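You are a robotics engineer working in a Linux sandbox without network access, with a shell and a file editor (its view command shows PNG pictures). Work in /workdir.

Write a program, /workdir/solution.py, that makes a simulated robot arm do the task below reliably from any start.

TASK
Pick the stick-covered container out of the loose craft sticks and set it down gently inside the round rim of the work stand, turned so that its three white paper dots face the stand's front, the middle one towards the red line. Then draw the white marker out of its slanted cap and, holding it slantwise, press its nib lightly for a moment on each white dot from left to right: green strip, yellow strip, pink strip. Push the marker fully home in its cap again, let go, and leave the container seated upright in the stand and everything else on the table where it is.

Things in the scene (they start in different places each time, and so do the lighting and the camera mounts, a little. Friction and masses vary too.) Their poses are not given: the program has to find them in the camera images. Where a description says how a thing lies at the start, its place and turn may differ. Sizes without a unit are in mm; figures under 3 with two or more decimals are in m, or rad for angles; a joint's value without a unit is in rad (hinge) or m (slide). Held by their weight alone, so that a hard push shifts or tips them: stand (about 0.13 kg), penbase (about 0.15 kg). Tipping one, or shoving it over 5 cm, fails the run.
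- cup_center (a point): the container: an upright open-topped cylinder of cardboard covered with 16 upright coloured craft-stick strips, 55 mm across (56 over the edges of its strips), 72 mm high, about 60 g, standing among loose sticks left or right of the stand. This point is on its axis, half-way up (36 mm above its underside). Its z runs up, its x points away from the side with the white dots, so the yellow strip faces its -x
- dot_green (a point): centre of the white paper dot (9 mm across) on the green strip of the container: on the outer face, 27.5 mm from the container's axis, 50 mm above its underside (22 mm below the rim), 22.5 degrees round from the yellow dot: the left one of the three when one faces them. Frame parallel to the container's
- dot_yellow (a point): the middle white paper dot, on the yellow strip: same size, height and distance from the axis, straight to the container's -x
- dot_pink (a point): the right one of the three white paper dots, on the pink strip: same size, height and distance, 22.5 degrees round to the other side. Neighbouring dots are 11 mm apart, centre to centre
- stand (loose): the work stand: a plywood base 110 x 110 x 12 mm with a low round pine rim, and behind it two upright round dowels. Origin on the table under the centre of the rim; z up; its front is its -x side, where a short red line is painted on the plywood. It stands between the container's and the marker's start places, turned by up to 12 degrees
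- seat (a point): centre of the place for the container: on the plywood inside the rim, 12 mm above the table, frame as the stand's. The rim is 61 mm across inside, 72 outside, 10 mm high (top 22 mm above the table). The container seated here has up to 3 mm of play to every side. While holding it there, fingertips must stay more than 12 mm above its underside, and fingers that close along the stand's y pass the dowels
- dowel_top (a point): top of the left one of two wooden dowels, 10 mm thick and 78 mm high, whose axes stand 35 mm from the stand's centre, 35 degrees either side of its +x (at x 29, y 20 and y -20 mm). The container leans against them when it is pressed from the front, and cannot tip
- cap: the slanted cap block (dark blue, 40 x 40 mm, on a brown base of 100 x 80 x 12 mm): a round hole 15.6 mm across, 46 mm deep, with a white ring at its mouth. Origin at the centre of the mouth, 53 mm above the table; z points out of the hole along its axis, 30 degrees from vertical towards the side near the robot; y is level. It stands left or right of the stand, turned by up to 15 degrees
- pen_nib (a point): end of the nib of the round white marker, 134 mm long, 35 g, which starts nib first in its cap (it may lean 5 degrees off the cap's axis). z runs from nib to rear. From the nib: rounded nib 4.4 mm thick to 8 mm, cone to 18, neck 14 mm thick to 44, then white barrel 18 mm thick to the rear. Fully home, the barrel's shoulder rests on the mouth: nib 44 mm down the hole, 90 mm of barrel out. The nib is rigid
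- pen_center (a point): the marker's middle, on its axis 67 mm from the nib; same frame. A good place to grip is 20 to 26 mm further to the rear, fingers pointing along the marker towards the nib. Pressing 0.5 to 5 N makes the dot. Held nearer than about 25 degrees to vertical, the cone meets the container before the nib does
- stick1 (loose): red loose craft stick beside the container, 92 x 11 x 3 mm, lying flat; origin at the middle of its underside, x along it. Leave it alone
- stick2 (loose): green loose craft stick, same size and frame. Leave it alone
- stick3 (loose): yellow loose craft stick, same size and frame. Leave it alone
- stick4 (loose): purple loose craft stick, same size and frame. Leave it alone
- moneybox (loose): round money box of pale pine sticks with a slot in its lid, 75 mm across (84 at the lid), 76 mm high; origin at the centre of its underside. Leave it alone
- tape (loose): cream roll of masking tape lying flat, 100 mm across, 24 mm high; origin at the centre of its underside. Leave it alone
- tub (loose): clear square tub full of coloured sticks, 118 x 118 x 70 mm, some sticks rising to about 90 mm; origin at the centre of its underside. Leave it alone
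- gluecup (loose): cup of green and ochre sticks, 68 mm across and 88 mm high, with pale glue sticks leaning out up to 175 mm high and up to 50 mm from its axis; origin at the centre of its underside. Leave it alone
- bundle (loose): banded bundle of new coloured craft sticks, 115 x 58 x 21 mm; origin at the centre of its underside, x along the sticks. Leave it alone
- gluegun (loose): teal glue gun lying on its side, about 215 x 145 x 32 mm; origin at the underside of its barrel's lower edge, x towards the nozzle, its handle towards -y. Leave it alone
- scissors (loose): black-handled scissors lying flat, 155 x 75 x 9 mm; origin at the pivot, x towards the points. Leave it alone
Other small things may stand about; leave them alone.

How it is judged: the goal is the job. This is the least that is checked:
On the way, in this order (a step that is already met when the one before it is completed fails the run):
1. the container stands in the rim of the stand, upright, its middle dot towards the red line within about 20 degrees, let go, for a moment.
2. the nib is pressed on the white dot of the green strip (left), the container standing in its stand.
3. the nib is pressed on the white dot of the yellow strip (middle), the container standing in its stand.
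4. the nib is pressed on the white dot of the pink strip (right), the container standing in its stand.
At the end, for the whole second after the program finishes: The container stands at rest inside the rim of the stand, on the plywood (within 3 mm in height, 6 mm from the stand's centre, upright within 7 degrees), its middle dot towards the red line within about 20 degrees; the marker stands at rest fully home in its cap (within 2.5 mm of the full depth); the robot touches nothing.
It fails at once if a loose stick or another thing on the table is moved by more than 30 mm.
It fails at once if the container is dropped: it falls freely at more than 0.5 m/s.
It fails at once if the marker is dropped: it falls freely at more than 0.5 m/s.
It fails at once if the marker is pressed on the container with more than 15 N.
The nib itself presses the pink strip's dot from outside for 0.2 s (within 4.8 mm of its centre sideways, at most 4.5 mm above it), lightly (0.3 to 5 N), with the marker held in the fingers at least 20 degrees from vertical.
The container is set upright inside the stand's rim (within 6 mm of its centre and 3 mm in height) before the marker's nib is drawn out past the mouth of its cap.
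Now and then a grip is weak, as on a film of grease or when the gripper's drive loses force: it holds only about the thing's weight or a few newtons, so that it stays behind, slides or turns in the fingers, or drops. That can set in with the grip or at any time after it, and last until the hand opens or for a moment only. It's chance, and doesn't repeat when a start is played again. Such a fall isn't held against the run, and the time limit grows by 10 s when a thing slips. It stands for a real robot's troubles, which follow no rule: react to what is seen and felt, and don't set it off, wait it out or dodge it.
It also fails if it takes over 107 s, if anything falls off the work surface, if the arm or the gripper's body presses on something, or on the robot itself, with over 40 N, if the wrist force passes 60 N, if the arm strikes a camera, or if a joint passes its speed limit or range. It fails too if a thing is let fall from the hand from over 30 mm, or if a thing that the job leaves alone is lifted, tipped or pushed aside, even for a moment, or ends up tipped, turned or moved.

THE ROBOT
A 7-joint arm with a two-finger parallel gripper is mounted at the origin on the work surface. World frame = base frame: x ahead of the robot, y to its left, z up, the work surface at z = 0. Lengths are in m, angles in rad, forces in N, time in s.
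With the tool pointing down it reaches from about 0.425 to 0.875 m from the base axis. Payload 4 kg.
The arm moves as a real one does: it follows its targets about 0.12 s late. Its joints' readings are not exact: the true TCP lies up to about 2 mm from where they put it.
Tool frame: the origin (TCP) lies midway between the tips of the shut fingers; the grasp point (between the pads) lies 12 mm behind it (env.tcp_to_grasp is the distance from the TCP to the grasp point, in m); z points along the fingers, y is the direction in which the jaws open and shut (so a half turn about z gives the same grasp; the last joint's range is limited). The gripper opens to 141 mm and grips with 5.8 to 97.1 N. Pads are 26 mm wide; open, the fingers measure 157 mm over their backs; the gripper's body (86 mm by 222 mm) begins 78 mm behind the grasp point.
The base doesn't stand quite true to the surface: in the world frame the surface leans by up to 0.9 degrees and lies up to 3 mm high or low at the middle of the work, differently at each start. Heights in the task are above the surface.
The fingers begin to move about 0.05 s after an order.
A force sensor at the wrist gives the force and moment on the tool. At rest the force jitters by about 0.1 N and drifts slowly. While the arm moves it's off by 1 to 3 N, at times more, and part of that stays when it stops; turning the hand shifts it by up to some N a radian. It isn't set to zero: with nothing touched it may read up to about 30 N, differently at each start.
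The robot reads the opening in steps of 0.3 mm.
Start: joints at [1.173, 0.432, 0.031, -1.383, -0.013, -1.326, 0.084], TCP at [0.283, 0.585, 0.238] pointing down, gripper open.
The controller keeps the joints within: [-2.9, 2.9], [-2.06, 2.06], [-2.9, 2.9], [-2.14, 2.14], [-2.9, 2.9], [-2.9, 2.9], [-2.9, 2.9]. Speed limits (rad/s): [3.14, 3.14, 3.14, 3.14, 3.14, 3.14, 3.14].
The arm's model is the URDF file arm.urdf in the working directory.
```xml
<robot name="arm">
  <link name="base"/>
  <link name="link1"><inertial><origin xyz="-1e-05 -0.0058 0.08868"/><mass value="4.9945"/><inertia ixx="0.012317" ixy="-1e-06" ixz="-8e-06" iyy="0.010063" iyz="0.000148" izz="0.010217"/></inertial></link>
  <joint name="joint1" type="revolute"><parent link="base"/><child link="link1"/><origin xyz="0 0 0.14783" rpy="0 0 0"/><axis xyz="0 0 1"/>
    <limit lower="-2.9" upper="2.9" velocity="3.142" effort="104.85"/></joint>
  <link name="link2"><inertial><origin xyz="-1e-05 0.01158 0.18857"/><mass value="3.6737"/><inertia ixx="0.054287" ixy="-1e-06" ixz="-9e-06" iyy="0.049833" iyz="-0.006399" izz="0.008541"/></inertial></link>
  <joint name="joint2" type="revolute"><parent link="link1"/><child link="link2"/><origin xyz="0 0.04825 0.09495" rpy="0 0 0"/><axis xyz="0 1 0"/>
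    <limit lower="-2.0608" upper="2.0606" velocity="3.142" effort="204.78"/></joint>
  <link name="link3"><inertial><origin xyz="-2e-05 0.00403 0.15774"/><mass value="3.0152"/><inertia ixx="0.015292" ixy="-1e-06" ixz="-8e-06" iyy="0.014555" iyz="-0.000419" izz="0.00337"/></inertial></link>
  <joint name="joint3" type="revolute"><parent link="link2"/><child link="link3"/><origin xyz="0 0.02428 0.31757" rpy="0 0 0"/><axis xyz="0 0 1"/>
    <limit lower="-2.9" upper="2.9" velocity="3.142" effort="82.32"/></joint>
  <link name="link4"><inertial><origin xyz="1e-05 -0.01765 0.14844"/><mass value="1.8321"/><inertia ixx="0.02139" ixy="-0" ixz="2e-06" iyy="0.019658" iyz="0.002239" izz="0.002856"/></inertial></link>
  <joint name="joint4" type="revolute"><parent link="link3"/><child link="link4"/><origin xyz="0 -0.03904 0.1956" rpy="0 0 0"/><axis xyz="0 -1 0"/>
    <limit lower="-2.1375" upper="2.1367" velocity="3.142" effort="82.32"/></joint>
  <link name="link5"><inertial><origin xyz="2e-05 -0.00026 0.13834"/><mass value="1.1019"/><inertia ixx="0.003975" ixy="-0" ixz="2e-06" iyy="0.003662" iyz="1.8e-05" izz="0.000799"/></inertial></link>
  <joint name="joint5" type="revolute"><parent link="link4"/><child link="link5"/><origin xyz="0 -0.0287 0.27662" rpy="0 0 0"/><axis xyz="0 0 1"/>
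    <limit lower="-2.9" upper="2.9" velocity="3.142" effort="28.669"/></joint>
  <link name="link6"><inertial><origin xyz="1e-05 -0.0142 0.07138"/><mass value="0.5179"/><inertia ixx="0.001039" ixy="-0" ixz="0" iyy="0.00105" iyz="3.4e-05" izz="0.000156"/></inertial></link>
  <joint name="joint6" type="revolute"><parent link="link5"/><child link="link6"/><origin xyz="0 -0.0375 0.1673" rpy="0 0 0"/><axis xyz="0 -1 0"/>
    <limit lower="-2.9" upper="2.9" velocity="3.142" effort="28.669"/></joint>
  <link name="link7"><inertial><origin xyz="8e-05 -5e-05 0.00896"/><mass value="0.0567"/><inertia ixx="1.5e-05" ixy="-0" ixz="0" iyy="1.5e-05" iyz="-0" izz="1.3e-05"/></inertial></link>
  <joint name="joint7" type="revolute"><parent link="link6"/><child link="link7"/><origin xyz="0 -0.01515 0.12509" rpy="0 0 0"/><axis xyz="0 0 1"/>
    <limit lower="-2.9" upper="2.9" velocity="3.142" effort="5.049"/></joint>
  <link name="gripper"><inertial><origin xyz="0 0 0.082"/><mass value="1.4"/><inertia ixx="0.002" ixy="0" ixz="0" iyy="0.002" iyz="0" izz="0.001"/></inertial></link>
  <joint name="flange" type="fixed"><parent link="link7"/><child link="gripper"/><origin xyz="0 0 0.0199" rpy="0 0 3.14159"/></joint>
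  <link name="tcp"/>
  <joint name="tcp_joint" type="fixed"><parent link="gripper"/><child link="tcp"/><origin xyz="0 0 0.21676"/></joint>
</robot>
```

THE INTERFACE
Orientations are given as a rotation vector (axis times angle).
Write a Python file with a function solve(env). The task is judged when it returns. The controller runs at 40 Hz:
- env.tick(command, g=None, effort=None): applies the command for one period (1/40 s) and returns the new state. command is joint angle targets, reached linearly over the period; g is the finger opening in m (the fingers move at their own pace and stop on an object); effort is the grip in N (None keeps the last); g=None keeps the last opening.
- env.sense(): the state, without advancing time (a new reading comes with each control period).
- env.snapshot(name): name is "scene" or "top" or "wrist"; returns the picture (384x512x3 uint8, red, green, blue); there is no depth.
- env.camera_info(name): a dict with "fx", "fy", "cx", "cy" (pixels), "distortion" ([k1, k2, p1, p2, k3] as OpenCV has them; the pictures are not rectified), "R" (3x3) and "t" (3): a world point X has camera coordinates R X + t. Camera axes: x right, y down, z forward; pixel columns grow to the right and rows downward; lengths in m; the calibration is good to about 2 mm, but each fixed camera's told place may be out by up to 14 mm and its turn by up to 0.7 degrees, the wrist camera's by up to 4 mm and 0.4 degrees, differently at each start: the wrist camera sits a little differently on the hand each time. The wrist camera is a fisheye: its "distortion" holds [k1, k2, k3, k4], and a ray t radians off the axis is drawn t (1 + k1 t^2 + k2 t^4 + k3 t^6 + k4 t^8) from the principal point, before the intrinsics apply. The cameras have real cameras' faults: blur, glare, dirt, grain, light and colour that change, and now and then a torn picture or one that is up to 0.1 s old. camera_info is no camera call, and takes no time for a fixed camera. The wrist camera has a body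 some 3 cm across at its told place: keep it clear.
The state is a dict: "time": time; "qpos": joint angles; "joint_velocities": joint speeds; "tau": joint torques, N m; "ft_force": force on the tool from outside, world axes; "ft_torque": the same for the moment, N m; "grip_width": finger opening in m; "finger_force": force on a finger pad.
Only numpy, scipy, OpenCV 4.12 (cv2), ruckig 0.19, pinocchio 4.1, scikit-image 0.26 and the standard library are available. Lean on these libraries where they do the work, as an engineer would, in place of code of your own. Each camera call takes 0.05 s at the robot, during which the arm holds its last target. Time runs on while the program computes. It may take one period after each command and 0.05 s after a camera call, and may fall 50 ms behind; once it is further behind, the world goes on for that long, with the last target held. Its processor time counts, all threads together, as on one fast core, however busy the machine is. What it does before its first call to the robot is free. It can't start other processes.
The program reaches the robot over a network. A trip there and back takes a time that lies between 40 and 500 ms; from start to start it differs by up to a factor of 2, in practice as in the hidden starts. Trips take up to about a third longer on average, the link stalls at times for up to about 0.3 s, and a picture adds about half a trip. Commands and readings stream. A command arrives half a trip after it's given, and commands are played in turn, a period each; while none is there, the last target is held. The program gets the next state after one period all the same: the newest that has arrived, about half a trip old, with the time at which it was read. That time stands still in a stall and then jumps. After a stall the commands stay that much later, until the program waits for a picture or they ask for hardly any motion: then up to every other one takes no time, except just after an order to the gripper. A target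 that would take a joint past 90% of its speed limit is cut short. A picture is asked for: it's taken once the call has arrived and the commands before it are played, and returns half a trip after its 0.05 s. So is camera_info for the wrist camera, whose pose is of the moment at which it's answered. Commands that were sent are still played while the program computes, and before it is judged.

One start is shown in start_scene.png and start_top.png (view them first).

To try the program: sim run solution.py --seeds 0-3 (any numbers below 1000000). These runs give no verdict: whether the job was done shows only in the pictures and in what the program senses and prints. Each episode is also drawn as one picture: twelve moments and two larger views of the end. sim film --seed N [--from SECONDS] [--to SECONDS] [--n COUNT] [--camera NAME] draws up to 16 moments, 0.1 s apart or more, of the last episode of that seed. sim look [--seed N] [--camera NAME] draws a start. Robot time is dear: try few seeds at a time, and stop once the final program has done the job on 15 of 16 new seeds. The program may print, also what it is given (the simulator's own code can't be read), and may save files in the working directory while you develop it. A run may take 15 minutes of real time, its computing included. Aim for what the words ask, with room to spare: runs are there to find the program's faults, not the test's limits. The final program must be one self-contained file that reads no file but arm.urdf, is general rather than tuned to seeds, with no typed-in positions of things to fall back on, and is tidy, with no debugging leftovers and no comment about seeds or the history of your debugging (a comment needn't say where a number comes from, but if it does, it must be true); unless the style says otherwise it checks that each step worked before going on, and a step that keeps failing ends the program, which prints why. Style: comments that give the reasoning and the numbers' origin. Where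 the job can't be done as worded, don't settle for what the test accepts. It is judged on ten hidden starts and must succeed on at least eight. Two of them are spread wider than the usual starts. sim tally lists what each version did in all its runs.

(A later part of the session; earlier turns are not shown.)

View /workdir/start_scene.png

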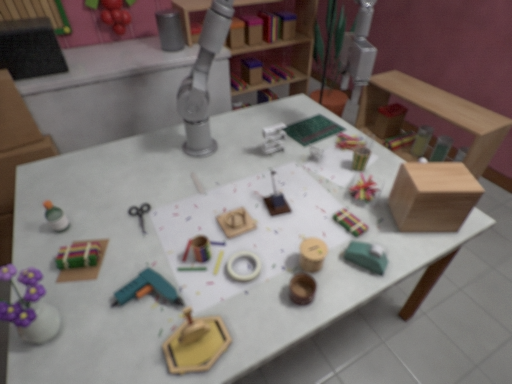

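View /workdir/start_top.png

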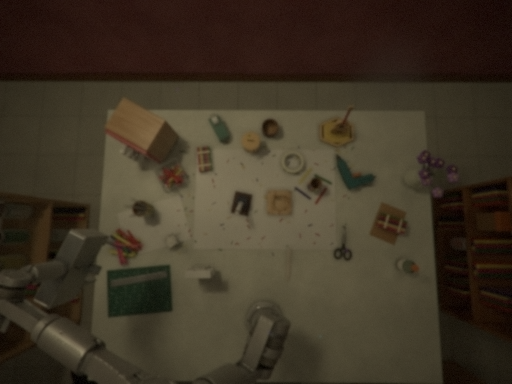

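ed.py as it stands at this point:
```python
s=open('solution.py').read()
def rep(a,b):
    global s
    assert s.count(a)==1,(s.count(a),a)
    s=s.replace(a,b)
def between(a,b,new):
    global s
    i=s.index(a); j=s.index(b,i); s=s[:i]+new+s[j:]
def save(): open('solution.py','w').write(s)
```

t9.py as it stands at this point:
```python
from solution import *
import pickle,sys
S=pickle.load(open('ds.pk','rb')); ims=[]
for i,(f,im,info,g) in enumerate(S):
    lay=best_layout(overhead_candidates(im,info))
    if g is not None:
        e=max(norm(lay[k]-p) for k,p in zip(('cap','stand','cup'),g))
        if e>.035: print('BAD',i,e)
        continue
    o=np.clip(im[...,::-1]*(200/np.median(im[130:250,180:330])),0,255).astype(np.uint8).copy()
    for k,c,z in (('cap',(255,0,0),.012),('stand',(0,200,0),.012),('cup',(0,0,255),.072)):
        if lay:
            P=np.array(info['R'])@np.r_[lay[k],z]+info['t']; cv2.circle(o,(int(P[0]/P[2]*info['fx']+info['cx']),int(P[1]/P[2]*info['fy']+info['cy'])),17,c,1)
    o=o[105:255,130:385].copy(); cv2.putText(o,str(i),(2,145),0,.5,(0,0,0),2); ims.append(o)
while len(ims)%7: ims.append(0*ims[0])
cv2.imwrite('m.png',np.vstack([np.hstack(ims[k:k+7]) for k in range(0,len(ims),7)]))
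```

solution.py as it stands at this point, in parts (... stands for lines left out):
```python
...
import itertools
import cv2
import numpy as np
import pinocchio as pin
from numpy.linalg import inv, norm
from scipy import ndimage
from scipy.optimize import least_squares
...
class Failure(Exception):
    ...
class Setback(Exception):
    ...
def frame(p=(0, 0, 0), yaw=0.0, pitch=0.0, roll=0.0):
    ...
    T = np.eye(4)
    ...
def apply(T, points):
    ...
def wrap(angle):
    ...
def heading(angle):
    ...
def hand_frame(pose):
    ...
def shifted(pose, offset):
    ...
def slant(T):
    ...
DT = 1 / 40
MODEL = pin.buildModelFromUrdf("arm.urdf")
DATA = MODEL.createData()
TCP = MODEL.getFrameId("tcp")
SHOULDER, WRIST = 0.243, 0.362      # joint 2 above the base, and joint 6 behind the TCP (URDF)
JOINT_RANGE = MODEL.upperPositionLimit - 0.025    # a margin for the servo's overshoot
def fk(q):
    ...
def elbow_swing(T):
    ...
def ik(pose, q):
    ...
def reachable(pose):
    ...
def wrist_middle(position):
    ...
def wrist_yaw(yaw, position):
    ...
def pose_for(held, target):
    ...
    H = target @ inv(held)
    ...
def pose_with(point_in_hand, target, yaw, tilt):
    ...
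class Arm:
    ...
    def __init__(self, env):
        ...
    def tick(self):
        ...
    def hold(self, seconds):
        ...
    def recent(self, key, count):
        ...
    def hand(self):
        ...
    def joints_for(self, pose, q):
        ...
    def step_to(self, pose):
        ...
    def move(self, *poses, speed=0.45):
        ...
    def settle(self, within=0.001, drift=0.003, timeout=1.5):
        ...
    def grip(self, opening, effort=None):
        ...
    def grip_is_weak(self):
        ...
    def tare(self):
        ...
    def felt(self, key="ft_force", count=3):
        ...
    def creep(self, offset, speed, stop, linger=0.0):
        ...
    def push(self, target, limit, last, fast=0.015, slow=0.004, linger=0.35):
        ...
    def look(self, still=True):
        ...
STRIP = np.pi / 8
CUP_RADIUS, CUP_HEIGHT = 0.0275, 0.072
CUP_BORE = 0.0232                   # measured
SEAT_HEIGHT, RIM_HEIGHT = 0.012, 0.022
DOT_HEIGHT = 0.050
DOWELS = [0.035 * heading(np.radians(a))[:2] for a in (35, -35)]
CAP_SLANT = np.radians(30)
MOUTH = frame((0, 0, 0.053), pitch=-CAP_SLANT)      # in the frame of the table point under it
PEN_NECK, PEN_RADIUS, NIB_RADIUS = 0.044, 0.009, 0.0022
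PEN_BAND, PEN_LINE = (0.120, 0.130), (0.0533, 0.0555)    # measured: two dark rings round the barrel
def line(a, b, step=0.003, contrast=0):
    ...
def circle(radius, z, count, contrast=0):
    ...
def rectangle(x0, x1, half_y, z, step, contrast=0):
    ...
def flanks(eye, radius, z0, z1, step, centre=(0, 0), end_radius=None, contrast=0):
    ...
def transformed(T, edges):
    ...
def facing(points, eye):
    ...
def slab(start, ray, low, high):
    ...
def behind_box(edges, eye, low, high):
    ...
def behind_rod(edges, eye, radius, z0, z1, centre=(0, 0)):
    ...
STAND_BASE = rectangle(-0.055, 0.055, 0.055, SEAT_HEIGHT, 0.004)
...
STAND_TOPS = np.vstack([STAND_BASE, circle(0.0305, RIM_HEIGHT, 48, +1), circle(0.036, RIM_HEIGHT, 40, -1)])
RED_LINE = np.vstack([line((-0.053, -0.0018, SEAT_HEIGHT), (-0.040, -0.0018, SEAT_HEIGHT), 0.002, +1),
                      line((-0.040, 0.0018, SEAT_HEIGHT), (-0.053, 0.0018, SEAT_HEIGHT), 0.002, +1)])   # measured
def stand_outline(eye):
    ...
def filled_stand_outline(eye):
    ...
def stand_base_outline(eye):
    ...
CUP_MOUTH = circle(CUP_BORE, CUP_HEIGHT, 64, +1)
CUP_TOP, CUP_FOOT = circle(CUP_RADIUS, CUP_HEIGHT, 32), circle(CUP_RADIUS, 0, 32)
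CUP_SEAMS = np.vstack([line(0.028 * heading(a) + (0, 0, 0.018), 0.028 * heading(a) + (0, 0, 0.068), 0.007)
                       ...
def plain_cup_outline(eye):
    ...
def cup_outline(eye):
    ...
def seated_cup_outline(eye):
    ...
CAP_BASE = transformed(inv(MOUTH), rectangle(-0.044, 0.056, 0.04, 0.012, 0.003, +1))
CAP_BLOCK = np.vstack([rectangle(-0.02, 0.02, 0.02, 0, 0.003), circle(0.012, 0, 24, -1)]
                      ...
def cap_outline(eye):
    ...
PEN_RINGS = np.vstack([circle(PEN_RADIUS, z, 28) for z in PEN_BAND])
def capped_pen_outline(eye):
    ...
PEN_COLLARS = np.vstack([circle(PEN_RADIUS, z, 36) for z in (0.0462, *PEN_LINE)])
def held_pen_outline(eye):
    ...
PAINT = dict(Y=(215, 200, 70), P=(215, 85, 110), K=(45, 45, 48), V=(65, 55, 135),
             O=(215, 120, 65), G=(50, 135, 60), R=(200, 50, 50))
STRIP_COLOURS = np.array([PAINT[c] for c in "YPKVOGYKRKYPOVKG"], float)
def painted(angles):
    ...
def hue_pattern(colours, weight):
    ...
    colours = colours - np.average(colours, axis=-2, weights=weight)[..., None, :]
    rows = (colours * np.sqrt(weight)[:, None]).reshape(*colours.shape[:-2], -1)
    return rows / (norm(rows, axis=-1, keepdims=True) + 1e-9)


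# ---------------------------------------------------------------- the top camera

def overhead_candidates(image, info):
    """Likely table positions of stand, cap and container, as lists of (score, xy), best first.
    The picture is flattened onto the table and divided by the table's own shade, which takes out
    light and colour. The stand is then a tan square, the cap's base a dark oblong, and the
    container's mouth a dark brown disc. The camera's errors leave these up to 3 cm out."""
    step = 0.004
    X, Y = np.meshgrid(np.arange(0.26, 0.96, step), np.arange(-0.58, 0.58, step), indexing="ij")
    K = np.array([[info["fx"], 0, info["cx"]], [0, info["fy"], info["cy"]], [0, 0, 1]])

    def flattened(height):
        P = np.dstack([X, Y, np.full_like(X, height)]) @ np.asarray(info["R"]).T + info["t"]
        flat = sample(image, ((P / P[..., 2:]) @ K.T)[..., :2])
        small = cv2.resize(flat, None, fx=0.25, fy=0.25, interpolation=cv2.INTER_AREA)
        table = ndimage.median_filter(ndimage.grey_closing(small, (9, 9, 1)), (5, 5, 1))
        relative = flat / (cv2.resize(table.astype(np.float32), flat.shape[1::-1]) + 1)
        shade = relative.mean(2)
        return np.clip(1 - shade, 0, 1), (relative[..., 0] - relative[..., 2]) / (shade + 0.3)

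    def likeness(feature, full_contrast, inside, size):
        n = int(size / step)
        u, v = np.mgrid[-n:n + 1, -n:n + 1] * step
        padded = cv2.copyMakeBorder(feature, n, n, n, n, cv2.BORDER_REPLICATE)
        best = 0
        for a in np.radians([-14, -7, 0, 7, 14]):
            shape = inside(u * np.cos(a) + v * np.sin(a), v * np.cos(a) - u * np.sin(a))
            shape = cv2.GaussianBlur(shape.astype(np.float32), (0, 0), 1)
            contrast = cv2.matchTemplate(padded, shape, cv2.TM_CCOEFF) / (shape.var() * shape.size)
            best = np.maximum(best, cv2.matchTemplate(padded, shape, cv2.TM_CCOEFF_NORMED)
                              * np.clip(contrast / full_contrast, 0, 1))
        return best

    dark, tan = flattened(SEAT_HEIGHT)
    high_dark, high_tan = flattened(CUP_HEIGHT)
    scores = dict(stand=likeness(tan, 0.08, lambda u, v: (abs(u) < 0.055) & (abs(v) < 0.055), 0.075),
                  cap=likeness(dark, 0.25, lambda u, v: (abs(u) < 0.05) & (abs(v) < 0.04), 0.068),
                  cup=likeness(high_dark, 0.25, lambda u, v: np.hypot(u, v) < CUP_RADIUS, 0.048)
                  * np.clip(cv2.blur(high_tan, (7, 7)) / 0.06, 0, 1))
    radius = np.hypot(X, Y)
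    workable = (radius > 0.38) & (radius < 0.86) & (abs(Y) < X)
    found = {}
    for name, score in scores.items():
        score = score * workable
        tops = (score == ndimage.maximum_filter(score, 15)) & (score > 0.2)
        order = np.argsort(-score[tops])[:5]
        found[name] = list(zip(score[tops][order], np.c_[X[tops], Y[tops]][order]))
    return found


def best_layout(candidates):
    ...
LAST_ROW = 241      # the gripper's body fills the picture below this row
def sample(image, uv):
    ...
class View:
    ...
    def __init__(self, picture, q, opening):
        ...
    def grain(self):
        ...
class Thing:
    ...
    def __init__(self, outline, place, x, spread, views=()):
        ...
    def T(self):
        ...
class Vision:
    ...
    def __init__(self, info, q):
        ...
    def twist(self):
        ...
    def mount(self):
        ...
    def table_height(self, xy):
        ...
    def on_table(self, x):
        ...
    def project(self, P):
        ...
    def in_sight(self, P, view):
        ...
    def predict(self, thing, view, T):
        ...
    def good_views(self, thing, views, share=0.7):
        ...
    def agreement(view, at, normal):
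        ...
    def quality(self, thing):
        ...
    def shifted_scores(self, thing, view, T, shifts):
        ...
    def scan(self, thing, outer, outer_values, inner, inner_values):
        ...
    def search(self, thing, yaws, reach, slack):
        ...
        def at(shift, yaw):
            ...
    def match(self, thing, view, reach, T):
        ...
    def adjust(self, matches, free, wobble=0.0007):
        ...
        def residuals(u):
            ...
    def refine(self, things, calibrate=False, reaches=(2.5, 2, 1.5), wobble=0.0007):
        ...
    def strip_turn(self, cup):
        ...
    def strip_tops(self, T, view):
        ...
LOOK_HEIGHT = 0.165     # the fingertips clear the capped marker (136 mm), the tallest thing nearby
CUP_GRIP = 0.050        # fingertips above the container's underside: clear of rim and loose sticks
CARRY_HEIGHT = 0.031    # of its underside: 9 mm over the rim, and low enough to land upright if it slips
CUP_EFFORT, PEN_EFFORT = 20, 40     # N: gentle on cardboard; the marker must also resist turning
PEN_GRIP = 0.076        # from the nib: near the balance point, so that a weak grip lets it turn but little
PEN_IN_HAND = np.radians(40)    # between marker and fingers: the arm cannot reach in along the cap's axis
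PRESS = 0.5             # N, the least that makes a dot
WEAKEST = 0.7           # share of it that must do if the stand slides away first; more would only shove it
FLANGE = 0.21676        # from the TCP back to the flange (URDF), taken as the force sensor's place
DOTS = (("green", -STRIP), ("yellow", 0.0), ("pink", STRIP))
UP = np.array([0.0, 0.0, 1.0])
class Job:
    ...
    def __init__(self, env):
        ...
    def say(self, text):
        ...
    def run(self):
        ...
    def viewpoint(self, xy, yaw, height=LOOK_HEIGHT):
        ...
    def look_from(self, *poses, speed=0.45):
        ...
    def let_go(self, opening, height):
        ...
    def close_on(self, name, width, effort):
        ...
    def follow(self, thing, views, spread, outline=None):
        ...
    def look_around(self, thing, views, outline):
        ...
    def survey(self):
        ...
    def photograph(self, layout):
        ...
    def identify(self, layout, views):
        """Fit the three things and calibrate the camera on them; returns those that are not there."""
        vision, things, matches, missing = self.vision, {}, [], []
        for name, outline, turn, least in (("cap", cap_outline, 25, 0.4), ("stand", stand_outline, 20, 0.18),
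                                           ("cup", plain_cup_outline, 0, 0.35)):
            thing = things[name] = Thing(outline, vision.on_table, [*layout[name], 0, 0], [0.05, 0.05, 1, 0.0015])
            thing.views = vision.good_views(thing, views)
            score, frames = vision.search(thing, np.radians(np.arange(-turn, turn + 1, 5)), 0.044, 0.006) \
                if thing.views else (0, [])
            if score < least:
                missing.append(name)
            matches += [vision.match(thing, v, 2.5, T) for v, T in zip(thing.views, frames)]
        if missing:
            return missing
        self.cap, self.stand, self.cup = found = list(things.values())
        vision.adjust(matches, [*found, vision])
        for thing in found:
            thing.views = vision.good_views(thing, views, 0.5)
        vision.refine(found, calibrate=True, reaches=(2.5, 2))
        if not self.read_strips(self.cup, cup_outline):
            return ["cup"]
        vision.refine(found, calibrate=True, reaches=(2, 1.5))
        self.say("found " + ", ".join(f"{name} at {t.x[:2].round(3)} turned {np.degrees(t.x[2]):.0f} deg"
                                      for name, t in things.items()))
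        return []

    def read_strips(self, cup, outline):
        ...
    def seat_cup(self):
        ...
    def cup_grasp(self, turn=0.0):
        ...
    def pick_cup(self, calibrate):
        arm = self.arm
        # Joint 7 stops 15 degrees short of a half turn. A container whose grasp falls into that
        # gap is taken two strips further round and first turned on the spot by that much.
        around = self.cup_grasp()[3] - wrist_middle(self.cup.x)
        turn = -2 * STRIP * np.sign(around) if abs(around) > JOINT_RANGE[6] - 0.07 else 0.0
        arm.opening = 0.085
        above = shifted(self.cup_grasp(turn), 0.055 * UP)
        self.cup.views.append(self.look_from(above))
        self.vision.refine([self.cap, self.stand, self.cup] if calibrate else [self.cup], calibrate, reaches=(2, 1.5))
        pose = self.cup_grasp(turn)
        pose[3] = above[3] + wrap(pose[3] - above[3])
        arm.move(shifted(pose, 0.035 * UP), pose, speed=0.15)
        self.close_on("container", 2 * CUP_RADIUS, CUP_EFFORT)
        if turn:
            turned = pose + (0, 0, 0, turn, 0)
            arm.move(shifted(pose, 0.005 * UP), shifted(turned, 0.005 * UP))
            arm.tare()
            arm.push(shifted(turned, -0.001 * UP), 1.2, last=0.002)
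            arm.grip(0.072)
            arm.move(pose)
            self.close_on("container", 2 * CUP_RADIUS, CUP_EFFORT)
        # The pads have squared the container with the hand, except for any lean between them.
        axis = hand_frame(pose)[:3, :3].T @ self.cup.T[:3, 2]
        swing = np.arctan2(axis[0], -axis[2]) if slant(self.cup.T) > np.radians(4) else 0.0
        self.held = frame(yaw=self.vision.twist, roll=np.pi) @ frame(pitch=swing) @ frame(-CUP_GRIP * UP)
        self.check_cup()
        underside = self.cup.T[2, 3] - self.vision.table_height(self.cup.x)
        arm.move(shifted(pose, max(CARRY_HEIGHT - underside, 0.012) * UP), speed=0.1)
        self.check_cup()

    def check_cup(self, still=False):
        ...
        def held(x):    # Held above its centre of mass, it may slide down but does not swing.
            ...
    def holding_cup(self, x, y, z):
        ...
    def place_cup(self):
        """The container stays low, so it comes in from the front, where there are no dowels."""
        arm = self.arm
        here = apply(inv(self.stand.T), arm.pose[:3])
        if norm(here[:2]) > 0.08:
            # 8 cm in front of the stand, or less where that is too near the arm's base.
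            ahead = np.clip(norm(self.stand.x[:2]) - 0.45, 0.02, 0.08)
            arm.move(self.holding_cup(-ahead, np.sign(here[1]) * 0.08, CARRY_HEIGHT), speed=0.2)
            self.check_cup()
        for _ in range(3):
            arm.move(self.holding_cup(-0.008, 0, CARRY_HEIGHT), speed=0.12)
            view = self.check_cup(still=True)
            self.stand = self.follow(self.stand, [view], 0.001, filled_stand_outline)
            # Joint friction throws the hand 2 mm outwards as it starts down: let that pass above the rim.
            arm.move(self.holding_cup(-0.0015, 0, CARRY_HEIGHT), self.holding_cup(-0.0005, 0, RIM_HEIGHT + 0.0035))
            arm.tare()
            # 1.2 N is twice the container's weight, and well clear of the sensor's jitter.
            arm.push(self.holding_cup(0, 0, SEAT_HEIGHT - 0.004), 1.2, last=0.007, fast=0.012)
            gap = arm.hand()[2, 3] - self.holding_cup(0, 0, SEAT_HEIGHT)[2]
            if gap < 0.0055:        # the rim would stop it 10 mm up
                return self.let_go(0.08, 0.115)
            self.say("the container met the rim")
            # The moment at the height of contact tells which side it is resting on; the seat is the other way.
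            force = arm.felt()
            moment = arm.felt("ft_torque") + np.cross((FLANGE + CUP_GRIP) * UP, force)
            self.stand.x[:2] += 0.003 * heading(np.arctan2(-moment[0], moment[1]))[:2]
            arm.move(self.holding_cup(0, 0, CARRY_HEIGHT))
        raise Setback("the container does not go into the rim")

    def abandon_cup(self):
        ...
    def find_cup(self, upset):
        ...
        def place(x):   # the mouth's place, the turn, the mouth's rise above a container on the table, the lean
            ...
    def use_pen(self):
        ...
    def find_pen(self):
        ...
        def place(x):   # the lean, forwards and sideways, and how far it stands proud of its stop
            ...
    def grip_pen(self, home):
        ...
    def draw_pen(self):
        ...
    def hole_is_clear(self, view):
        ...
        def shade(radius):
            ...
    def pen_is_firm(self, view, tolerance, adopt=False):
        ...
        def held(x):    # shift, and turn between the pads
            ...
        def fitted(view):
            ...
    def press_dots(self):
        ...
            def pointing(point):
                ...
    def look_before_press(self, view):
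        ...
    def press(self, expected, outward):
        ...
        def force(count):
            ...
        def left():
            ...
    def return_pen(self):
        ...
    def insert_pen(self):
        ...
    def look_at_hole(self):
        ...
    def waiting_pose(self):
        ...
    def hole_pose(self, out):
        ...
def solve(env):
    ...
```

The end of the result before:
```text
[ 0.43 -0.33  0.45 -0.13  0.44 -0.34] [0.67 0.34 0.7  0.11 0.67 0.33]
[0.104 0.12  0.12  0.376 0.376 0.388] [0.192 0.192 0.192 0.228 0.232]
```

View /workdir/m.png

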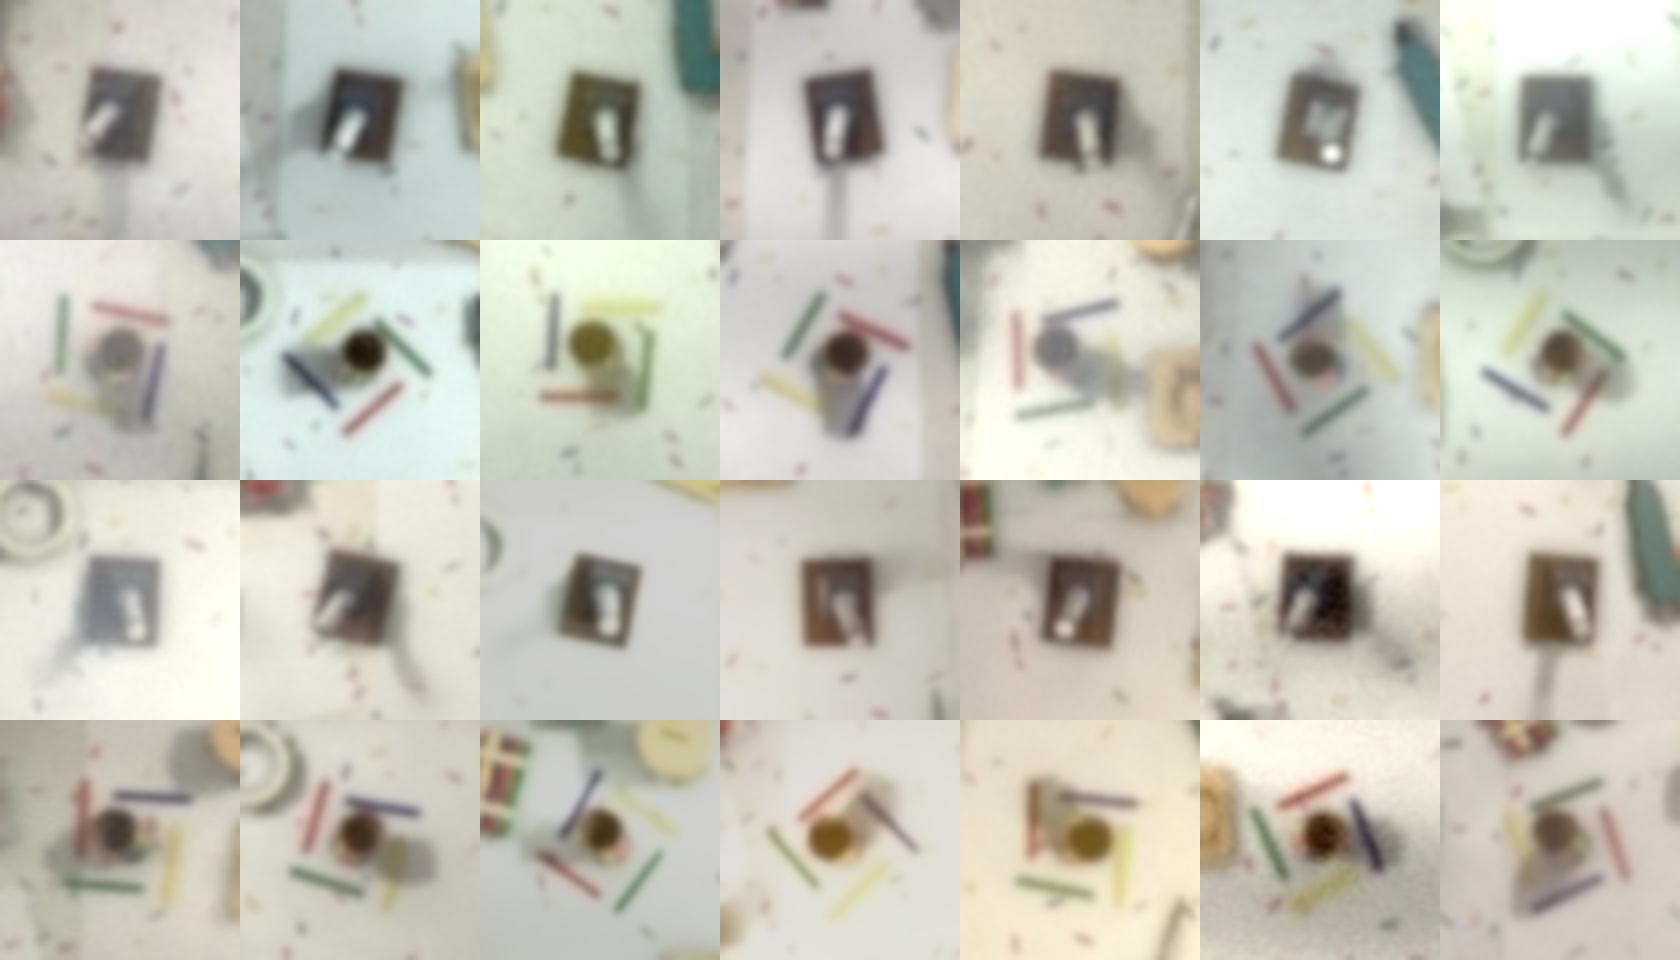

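```bash
cd /workdir && cat > top2.py <<'E'
from solution import *
import pickle,time
CELL = 0.004

def flatten(image, info, X, Y, height):
    K = np.array([[info["fx"], 0, info["cx"]], [0, info["fy"], info["cy"]], [0, 0, 1]])
    P = np.dstack([X, Y, np.full_like(X, height)]) @ np.asarray(info["R"]).T + info["t"]
    flat = sample(image, ((P / P[..., 2:]) @ K.T)[..., :2])
    small = cv2.resize(flat, None, fx=0.25, fy=0.25, interpolation=cv2.INTER_AREA)
    table = ndimage.median_filter(ndimage.grey_closing(small, (9, 9, 1)), (5, 5, 1))
    return flat / (cv2.resize(table.astype(np.float32), flat.shape[1::-1]) + 1)

def turned_grid(size, angle):
    n = int(size / CELL)
    u, v = np.mgrid[-n:n + 1, -n:n + 1] * CELL
    return u * np.cos(angle) + v * np.sin(angle), v * np.cos(angle) - u * np.sin(angle)

def likeness(feature, full_contrast, inside, size):
    n = int(size / CELL)
    padded = cv2.copyMakeBorder(feature, n, n, n, n, cv2.BORDER_REPLICATE)
    best = 0
    for a in np.radians([-14, -7, 0, 7, 14]):
        shape = cv2.GaussianBlur(inside(*turned_grid(size, a)).astype(np.float32), (0, 0), 1)
        contrast = cv2.matchTemplate(padded, shape, cv2.TM_CCOEFF) / (shape.var() * shape.size)
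        best = np.maximum(best, cv2.matchTemplate(padded, shape, cv2.TM_CCOEFF_NORMED) * np.clip(contrast / full_contrast, 0, 1))
    return best

def stick_ring(relative):
    ink = 1 - relative.min(2)
    sides = []
    for a in np.arange(16) * np.pi / 8:
        u, v = turned_grid(0.044, a)
        def mean(along, across):
            patch = np.exp(-((v - across) / 0.004) ** 2) * (abs(u - along) < 0.011)
            return cv2.filter2D(ink, -1, patch / patch.sum())
        if a < np.pi - 1e-6:
            ridge = np.min([mean(s, 0) - np.maximum(mean(s, 0.013), mean(s, -0.013)) for s in (-0.024, 0, 0.024)], axis=0)
            R.append(ridge) if False else None
            sides.append(ridge)
    out = []
    for k in range(16):
        u, v = turned_grid(0.09, k * np.pi / 8)
        out.append(cv2.dilate(sides[k % 8], ((abs(u) < 0.03) & (v > 0.04) & (v < 0.085)).astype(np.uint8)))
    out = np.clip(np.array(out) / 0.05, 0, 1)
    out = ndimage.maximum_filter1d(out, 3, axis=0, mode="wrap")
    return out.reshape(4, 4, *ink.shape).mean(0).max(0)

X, Y = np.meshgrid(np.arange(0.26, 0.96, CELL), np.arange(-0.58, 0.58, CELL), indexing="ij")
def feats(im, info):
    low, high = (flatten(im, info, X, Y, h) for h in (SEAT_HEIGHT, CUP_HEIGHT))
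    dark, hd = np.clip(1 - low.mean(2), 0, 1), np.clip(1 - high.mean(2), 0, 1)
    tan = (low[..., 0] - low[..., 2]) / (low.mean(2) + 0.3)
    filled = ndimage.grey_closing(dark, (9, 9))
    F = dict(stand=likeness(tan, 0.08, lambda u, v: (abs(u) < 0.055) & (abs(v) < 0.055), 0.075),
        obl=likeness(dark, 0.25, lambda u, v: (abs(u) < 0.05) & (abs(v) < 0.04), 0.068),
        oblf=likeness(filled, 0.25, lambda u, v: (abs(u) < 0.05) & (abs(v) < 0.04), 0.068),
        disc=likeness(hd, 0.2, lambda u, v: np.hypot(u, v) < CUP_RADIUS, 0.044), ring=stick_ring(low))
    F['pen'] = ndimage.maximum_filter(cv2.blur(filled - dark, (3, 3)), 11, origin=(3, 0)) / (cv2.blur(filled, (15, 15)) + 0.05)
    F['chroma'] = cv2.blur(np.ptp(cv2.blur(low,(2,2)), axis=2), (15, 15)) / (cv2.blur(dark, (15, 15)) + 0.05)
    return F
if __name__ == '__main__':
    S = pickle.load(open('ds2.pk', 'rb')); t = time.process_time()
    FF = [feats(im, info) for f, im, info, l in S]; print((time.process_time() - t) / len(S)); pickle.dump(FF, open('ff.pk', 'wb'))
E
python3 top2.py; cat > ev.py <<'E'
from top2 import *
np.set_printoptions(precision=2,suppress=True,linewidth=200)
S=pickle.load(open('ds2.pk','rb')); FF=pickle.load(open('ff.pk','rb'))
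rad=np.hypot(X,Y); wk=(rad>.38)&(rad<.86)&(abs(Y)<X)
def ev(name,key,fn,show=()):
    r=[]
    for i,((f,im,info,l),F) in enumerate(zip(S,FF)):
        s=fn(F)*wk; d=np.hypot(X-l[key][0],Y-l[key][1]); a=np.argmax(s*(d<.025)); b=np.argmax(s*(d>.04))
        r.append((s.flat[a]-s.flat[b],i,s.flat[a],s.flat[b],X.flat[b],Y.flat[b],*[F[k].flat[a] for k in show],*[F[k].flat[b] for k in show]))
    r=np.array(sorted(r)); print(name,'wrong',(r[:,0]<0).sum(),'min true',r[:,2].min().round(2)); print(r[:5])
    if show: print(' true range',r[:,6:6+len(show)].min(0),r[:,6:6+len(show)].max(0))
ev('stand','stand',lambda F:F['stand'])
ev('obl','cap',lambda F:F['obl'],('pen','chroma'))
ev('oblf','cap',lambda F:F['oblf'],('pen','chroma'))
ev('oblf*pen','cap',lambda F:F['oblf']*np.clip(.5+F['pen']/.6,0,1),('pen','chroma'))
ev('cup','cup',lambda F:F['disc']*F['ring'],('disc','ring'))
E
python3 ev.py
```

```text
0.4222562818904109
stand wrong 0 min true 0.9
[[ 0.14  2.    0.9   0.75  0.76  0.15]
 [ 0.15 66.    0.95  0.8   0.45  0.15]
 [ 0.15  6.    0.96  0.81  0.84  0.1 ]
 [ 0.17 59.    0.92  0.75  0.77  0.12]
 [ 0.17 55.    0.96  0.79  0.75  0.14]]
obl wrong 18 min true 0.83
[[-0.07 40.    0.84  0.9   0.84 -0.02  0.87  0.11  0.2   0.29]
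 [-0.06 52.    0.84  0.91  0.83 -0.02  0.88  0.07  0.2   0.2 ]
 [-0.05 46.    0.83  0.88  0.85 -0.    0.8   0.07  0.11  0.22]
 [-0.04 32.    0.87  0.91  0.84 -0.02  0.78  0.05  0.24  0.23]
 [-0.04 38.    0.88  0.91  0.84 -0.01  0.8   0.19  0.21  0.3 ]]
 true range [0.2  0.03] [0.93 0.26]
oblf wrong 0 min true 0.88
[[ 0.02 32.    0.94  0.91  0.84 -0.02  0.78  0.05  0.24  0.22]
 [ 0.02 52.    0.93  0.91  0.83 -0.02  0.88  0.07  0.2   0.2 ]
 [ 0.04 21.    0.88  0.84  0.58  0.43  0.61  0.07  0.31  0.67]
 [ 0.05 38.    0.96  0.91  0.84 -0.01  0.8   0.19  0.21  0.3 ]
 [ 0.05 40.    0.96  0.9   0.84 -0.02  0.88  0.1   0.2   0.29]]
 true range [0.2  0.03] [0.93 0.26]
oblf*pen wrong 3 min true 0.78
[[-0.09 18.    0.79  0.89  0.6   0.5   0.21  0.04  0.48  0.96]
 [-0.06 10.    0.78  0.84  0.59  0.43  0.2   0.04  0.31  0.54]
 [-0.03 28.    0.84  0.88  0.61  0.46  0.23  0.08  0.49  0.95]
 [ 0.01  1.    0.88  0.88  0.76  0.3   0.26  0.12  0.53  0.43]
 [ 0.04 21.    0.88  0.84  0.58  0.43  0.61  0.07  0.31  0.67]]
 true range [0.2  0.03] [0.93 0.26]
cup wrong 0 min true 0.44
[[ 0.06 55.    0.47  0.41  0.79  0.32  0.67  0.7   0.57  0.72]
 [ 0.07 62.    0.47  0.4   0.8  -0.32  0.69  0.67  0.62  0.65]
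 [ 0.1  35.    0.44  0.35  0.74  0.25  0.85  0.52  0.57  0.61]
 [ 0.1  44.    0.46  0.36  0.69  0.28  0.81  0.57  0.49  0.75]
 [ 0.11 52.    0.53  0.42  0.72  0.28  0.71  0.75  0.56  0.75]]
 true range [0.62 0.52] [0.9 1. ]
/workdir/top2.py:44: RuntimeWarning: overflow encountered in divide
  out = np.clip(np.array(out) / 0.05, 0, 1)
```

```bash
cd /workdir && cat > ev2.py <<'E'
exec(open('ev.py').read().split("ev('stand'")[0])
ev('cap','cap',lambda F:F['oblf']*np.clip(1.3-F['chroma'],0,1),('pen','chroma'))
lows=[flatten(im,info,X,Y,SEAT_HEIGHT) for f,im,info,l in S]
def ring(relative,near,far,sat,fl=.013,mode=0,spread=3):
    ink = 1 - relative.min(2); sides=[]
    for k in range(8):
        u, v = turned_grid(0.04, k*np.pi/8)
        def mean(along, across):
            patch = np.exp(-((v - across) / 0.004) ** 2) * (abs(u - along) < 0.011)
            return cv2.filter2D(ink, -1, patch / patch.sum())
        ridge = np.min([mean(s, 0) - (np.maximum(mean(s, fl), mean(s, -fl)) if mode==0 else (mean(s,fl)+mean(s,-fl))/2 ) for s in (-0.024, 0, 0.024)], axis=0)
        sides.append(np.clip(ridge/sat,0,1))
    out=[]
    for k in range(16):
        u, v = turned_grid(0.1, k * np.pi / 8)
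        out.append(np.maximum(0,cv2.dilate(sides[k % 8], ((abs(u) < 0.025) & (v > near) & (v < far)).astype(np.uint8))))
    out = ndimage.maximum_filter1d(np.array(out), spread, axis=0, mode="wrap")
    return out.reshape(4, 4, *ink.shape).mean(0).max(0)
for p in [(.045,.085,.05,.013,0),(.045,.085,.08,.013,1),(.05,.08,.1,.013,1),(.045,.085,.08,.016,0),(.045,.085,.1,.013,1,1)]:
    for F,l in zip(FF,lows): F['ring']=ring(l,*p)
    ev(str(p),'cup',lambda F:F['disc']*F['ring'],('disc','ring'))
E
python3 ev2.py
```

```text
cap wrong 0 min true 0.88
[[ 0.02 32.    0.94  0.91  0.84 -0.02  0.78  0.05  0.24  0.22]
 [ 0.02 52.    0.93  0.91  0.83 -0.02  0.88  0.07  0.2   0.2 ]
 [ 0.05 40.    0.96  0.9   0.84 -0.02  0.88  0.1   0.2   0.29]
 [ 0.05 38.    0.96  0.91  0.84 -0.01  0.8   0.19  0.21  0.3 ]
 [ 0.06 35.    0.94  0.88  0.85 -0.04  0.77  0.07  0.22  0.21]]
 true range [0.2  0.03] [0.93 0.26]
(0.045, 0.085, 0.05, 0.013, 0) wrong 1 min true 0.25
[[-0.1  47.    0.25  0.34  0.53 -0.16  0.53  0.47  0.61  0.57]
 [ 0.04 62.    0.4   0.37  0.8  -0.32  0.72  0.56  0.62  0.6 ]
 [ 0.05 55.    0.41  0.37  0.79  0.33  0.83  0.5   0.51  0.72]
 [ 0.1  52.    0.49  0.39  0.73  0.28  0.74  0.66  0.53  0.73]
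 [ 0.14 35.    0.44  0.3   0.73  0.25  0.85  0.52  0.6   0.51]]
 true range [0.53 0.47] [0.9 1. ]
(0.045, 0.085, 0.08, 0.013, 1) wrong 0 min true 0.62
[[ 0.09 62.    0.68  0.59  0.8  -0.32  0.73  0.94  0.62  0.96]
 [ 0.11 33.    0.62  0.51  0.75  0.28  0.79  0.78  0.52  0.99]
 [ 0.15 47.    0.79  0.64  0.73  0.26  0.79  1.    0.64  1.  ]
 [ 0.18 11.    0.67  0.49  0.84 -0.02  0.68  0.99  0.65  0.74]
 [ 0.2  59.    0.78  0.59  0.78  0.26  0.79  0.99  0.61  0.96]]
 true range [0.68 0.78] [0.9 1. ]
(0.05, 0.08, 0.1, 0.013, 1) wrong 0 min true 0.61
[[ 0.08 62.    0.61  0.54  0.8  -0.32  0.73  0.84  0.62  0.87]
 [ 0.19 47.    0.79  0.61  0.73  0.26  0.79  1.    0.64  0.95]
 [ 0.19 33.    0.61  0.43  0.76  0.28  0.79  0.78  0.48  0.88]
 [ 0.23 51.    0.74  0.51  0.75  0.27  0.78  0.95  0.59  0.86]
 [ 0.23 11.    0.63  0.4   0.75 -0.09  0.84  0.75  0.59  0.67]]
 true range [0.7  0.75] [0.9 1. ]
(0.045, 0.085, 0.08, 0.016, 0) wrong 1 min true 0.25
[[-0.05 47.    0.25  0.3   0.75  0.26  0.62  0.4   0.57  0.52]
 [ 0.01 44.    0.3   0.29  0.7   0.28  0.67  0.45  0.48  0.61]
 [ 0.1  52.    0.41  0.31  0.73  0.27  0.65  0.63  0.52  0.6 ]
 [ 0.11 33.    0.42  0.31  0.76  0.28  0.77  0.54  0.49  0.62]
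 [ 0.13 14.    0.37  0.23  0.84 -0.17  0.68  0.54  0.36  0.65]]
 true range [0.62 0.4 ] [0.9 1. ]
(0.045, 0.085, 0.1, 0.013, 1, 1) wrong 0 min true 0.61
[[ 0.17 64.    0.61  0.44  0.72  0.26  0.85  0.71  0.46  0.97]
 [ 0.18 34.    0.63  0.46  0.82  0.21  0.76  0.84  0.51  0.89]
 [ 0.19 59.    0.63  0.44  0.78  0.26  0.78  0.82  0.58  0.76]
 [ 0.2  62.    0.61  0.42  0.8  -0.32  0.73  0.84  0.62  0.67]
 [ 0.22 33.    0.61  0.38  0.76  0.28  0.79  0.77  0.5   0.77]]
 true range [0.7  0.71] [0.9 1. ]
```

```bash
cd /workdir && cp master.py solution.py && cat > e8.py <<'E'
from ed import *
between("def overhead_candidates(","    radius = np.hypot(X, Y)",'''CELL = 0.004        # of the map of the table; about one pixel of the top camera


def table_map(image, info, X, Y, height):
    """The picture flattened onto a level plane, and divided by the table's own shade (the picture
    with everything under 14 cm wiped out), which takes out the light's strength and colour."""
    K = np.array([[info["fx"], 0, info["cx"]], [0, info["fy"], info["cy"]], [0, 0, 1]])
    P = np.dstack([X, Y, np.full_like(X, height)]) @ np.asarray(info["R"]).T + info["t"]
    flat = sample(image, ((P / P[..., 2:]) @ K.T)[..., :2])
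    small = cv2.resize(flat, None, fx=0.25, fy=0.25, interpolation=cv2.INTER_AREA)
    table = ndimage.median_filter(ndimage.grey_closing(small, (9, 9, 1)), (5, 5, 1))
    return flat / (cv2.resize(table.astype(np.float32), flat.shape[1::-1]) + 1)


def turned_grid(size, angle):
    n = int(size / CELL)
    u, v = np.mgrid[-n:n + 1, -n:n + 1] * CELL
    return u * np.cos(angle) + v * np.sin(angle), v * np.cos(angle) - u * np.sin(angle)


def likeness(feature, full_contrast, inside, size, turns=(-14, -7, 0, 7, 14)):
    """The map's correlation with a shape at its best turn, marked down where the contrast is faint."""
    padded = np.pad(feature, int(size / CELL), mode="edge")
    best = 0
    for a in np.radians(turns):
        shape = cv2.GaussianBlur(inside(*turned_grid(size, a)).astype(np.float32), (0, 0), 1)
        contrast = cv2.matchTemplate(padded, shape, cv2.TM_CCOEFF) / (shape.var() * shape.size)
        best = np.maximum(best, cv2.matchTemplate(padded, shape, cv2.TM_CCOEFF_NORMED)
                          * np.clip(contrast / full_contrast, 0, 1))
    return best


def stick_ring(ink):
    """How well each place is fenced by loose sticks, from 0 to 1. They lie roughly in a square
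    round the container, 45 to 85 mm from it. A stick is darker than its flanks in all its thirds."""
    def ridge(angle):
        u, v = turned_grid(0.04, angle)
        middle, left, right = (np.exp(-((v - across) / CELL) ** 2) for across in (0, 0.013, -0.013))
        thirds = [abs(u - along) < 0.011 for along in (-0.024, 0, 0.024)]
        kernels = [t * middle / (t * middle).sum() - t * (left + right) / (t * (left + right)).sum() for t in thirds]
        return np.clip(np.min([cv2.filter2D(ink, -1, k) for k in kernels], axis=0) / 0.1, 0, 1)

    angles = np.arange(16) * np.pi / 8
    sides = []
    for angle, sticks in zip(angles, 2 * [ridge(a) for a in angles[:8]]):
        u, v = turned_grid(0.1, angle)
        beside = (abs(u) < 0.025) & (v > 0.045) & (v < 0.085)
        sides.append(cv2.dilate(sticks, beside.astype(np.uint8), borderValue=0))
    return np.reshape(sides, (4, 4, *ink.shape)).mean(0).max(0)


def overhead_candidates(image, info):
    """Likely table positions of stand, cap and container, as lists of (score, xy), best first.
    The stand is a tan square, the cap's base a dull dark oblong, and the container's mouth a dark
    disc among the loose sticks. The camera's errors leave these up to 3 cm out."""
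    X, Y = np.meshgrid(np.arange(0.26, 0.96, CELL), np.arange(-0.58, 0.58, CELL), indexing="ij")
    low, high = (table_map(image, info, X, Y, height) for height in (SEAT_HEIGHT, CUP_HEIGHT))
    dark, high_dark = (np.clip(1 - m.mean(2), 0, 1) for m in (low, high))
    tan = (low[..., 0] - low[..., 2]) / (low.mean(2) + 0.3)
    solid = ndimage.grey_closing(dark, (9, 9))      # paints over the white marker on the base
    gaudy = cv2.blur(np.ptp(cv2.blur(low, (2, 2)), axis=2), (15, 15)) / (cv2.blur(dark, (15, 15)) + 0.05)
    scores = dict(stand=likeness(tan, 0.08, lambda u, v: (abs(u) < 0.055) & (abs(v) < 0.055), 0.075),
                  cap=likeness(solid, 0.25, lambda u, v: (abs(u) < 0.05) & (abs(v) < 0.04), 0.068)
                  * np.clip(1.3 - gaudy, 0, 1),     # the base is under 0.3, the tub of sticks well over
                  cup=likeness(high_dark, 0.2, lambda u, v: np.hypot(u, v) < CUP_RADIUS, 0.044, [0])
                  * stick_ring(1 - low.min(2)))
''')
rep('cap_outline, 25, 0.4)','cap_outline, 25, 0.47)'); rep('plain_cup_outline, 0, 0.35)','plain_cup_outline, 0, 0.45)')
between("            # 8 cm in front of the stand","            self.check_cup()\n        for _ in range(3):",'''            # 8 cm in front of the stand, or less where that is too near the arm's base.
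            ahead = np.clip(norm(self.stand.x[:2]) - 0.45, 0.02, 0.08)
            front = self.holding_cup(-ahead, np.sign(here[1]) * 0.08, CARRY_HEIGHT)
            # The tape or the money box may stand between them further back, so it first draws back level with that.
            back = arm.pose[0] - front[0]
            detour = [np.r_[front[0] + 0.01, arm.pose[1], front[2], (arm.pose[3:] + front[3:]) / 2]]
            arm.move(*(detour if back > 0.05 and abs(here[1]) > 0.18 else []), front, speed=0.2)
''')
save()
E
python3 e8.py; cp solution.py master.py; cat > t9.py <<'E'
from solution import *
import pickle,time
S=pickle.load(open('ds2.pk','rb')); M=[]; t=time.process_time()
rng=np.random.default_rng(0)
def sc(c,l): return sum(s for k in l for s,p in c[k] if norm(p-l[k])==0)-1.5*max(0,np.ptp([p[0] for p in l.values()])-.2)
for mode in ('as is','worse'):
  M=[]
  for i,(f,im,info,g) in enumerate(S):
    if mode=='worse':
        x=cv2.GaussianBlur(im.astype(np.float32),(0,0),1.0); x=x.mean(2,keepdims=True)*.3+.7*x; x=.75*x+.25*np.median(x)+rng.normal(0,3,x.shape); im=np.clip(x,0,255).astype(np.uint8)
    c=overhead_candidates(im,info); l=best_layout(c); e=max(norm(l[k]-g[k]) for k in g)
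    alt=[]
    for k in l:
        c2=dict(c); c2[k]=[x for x in c[k] if norm(x[1]-l[k])>0]; l2=best_layout(c2)
        if l2: alt.append(sc(c,l2))
    M.append((sc(c,l)-max(alt),i,e))
  M=np.array(sorted(M)); print(mode,'wrong',M[M[:,2]>.03,1],'max err',M[:,2].max().round(3),M[:6,:2].round(2).tolist())
print((time.process_time()-t)/146)
E
python3 t9.py
```

```text
as is wrong [] max err 0.017 [[0.08, 56.0], [0.13, 7.0], [0.14, 34.0], [0.15, 69.0], [0.17, 59.0], [0.17, 55.0]]
worse wrong [2.] max err 0.172 [[0.03, 2.0], [0.03, 54.0], [0.09, 70.0], [0.11, 32.0], [0.12, 55.0], [0.12, 46.0]]
0.1538010754520548
```

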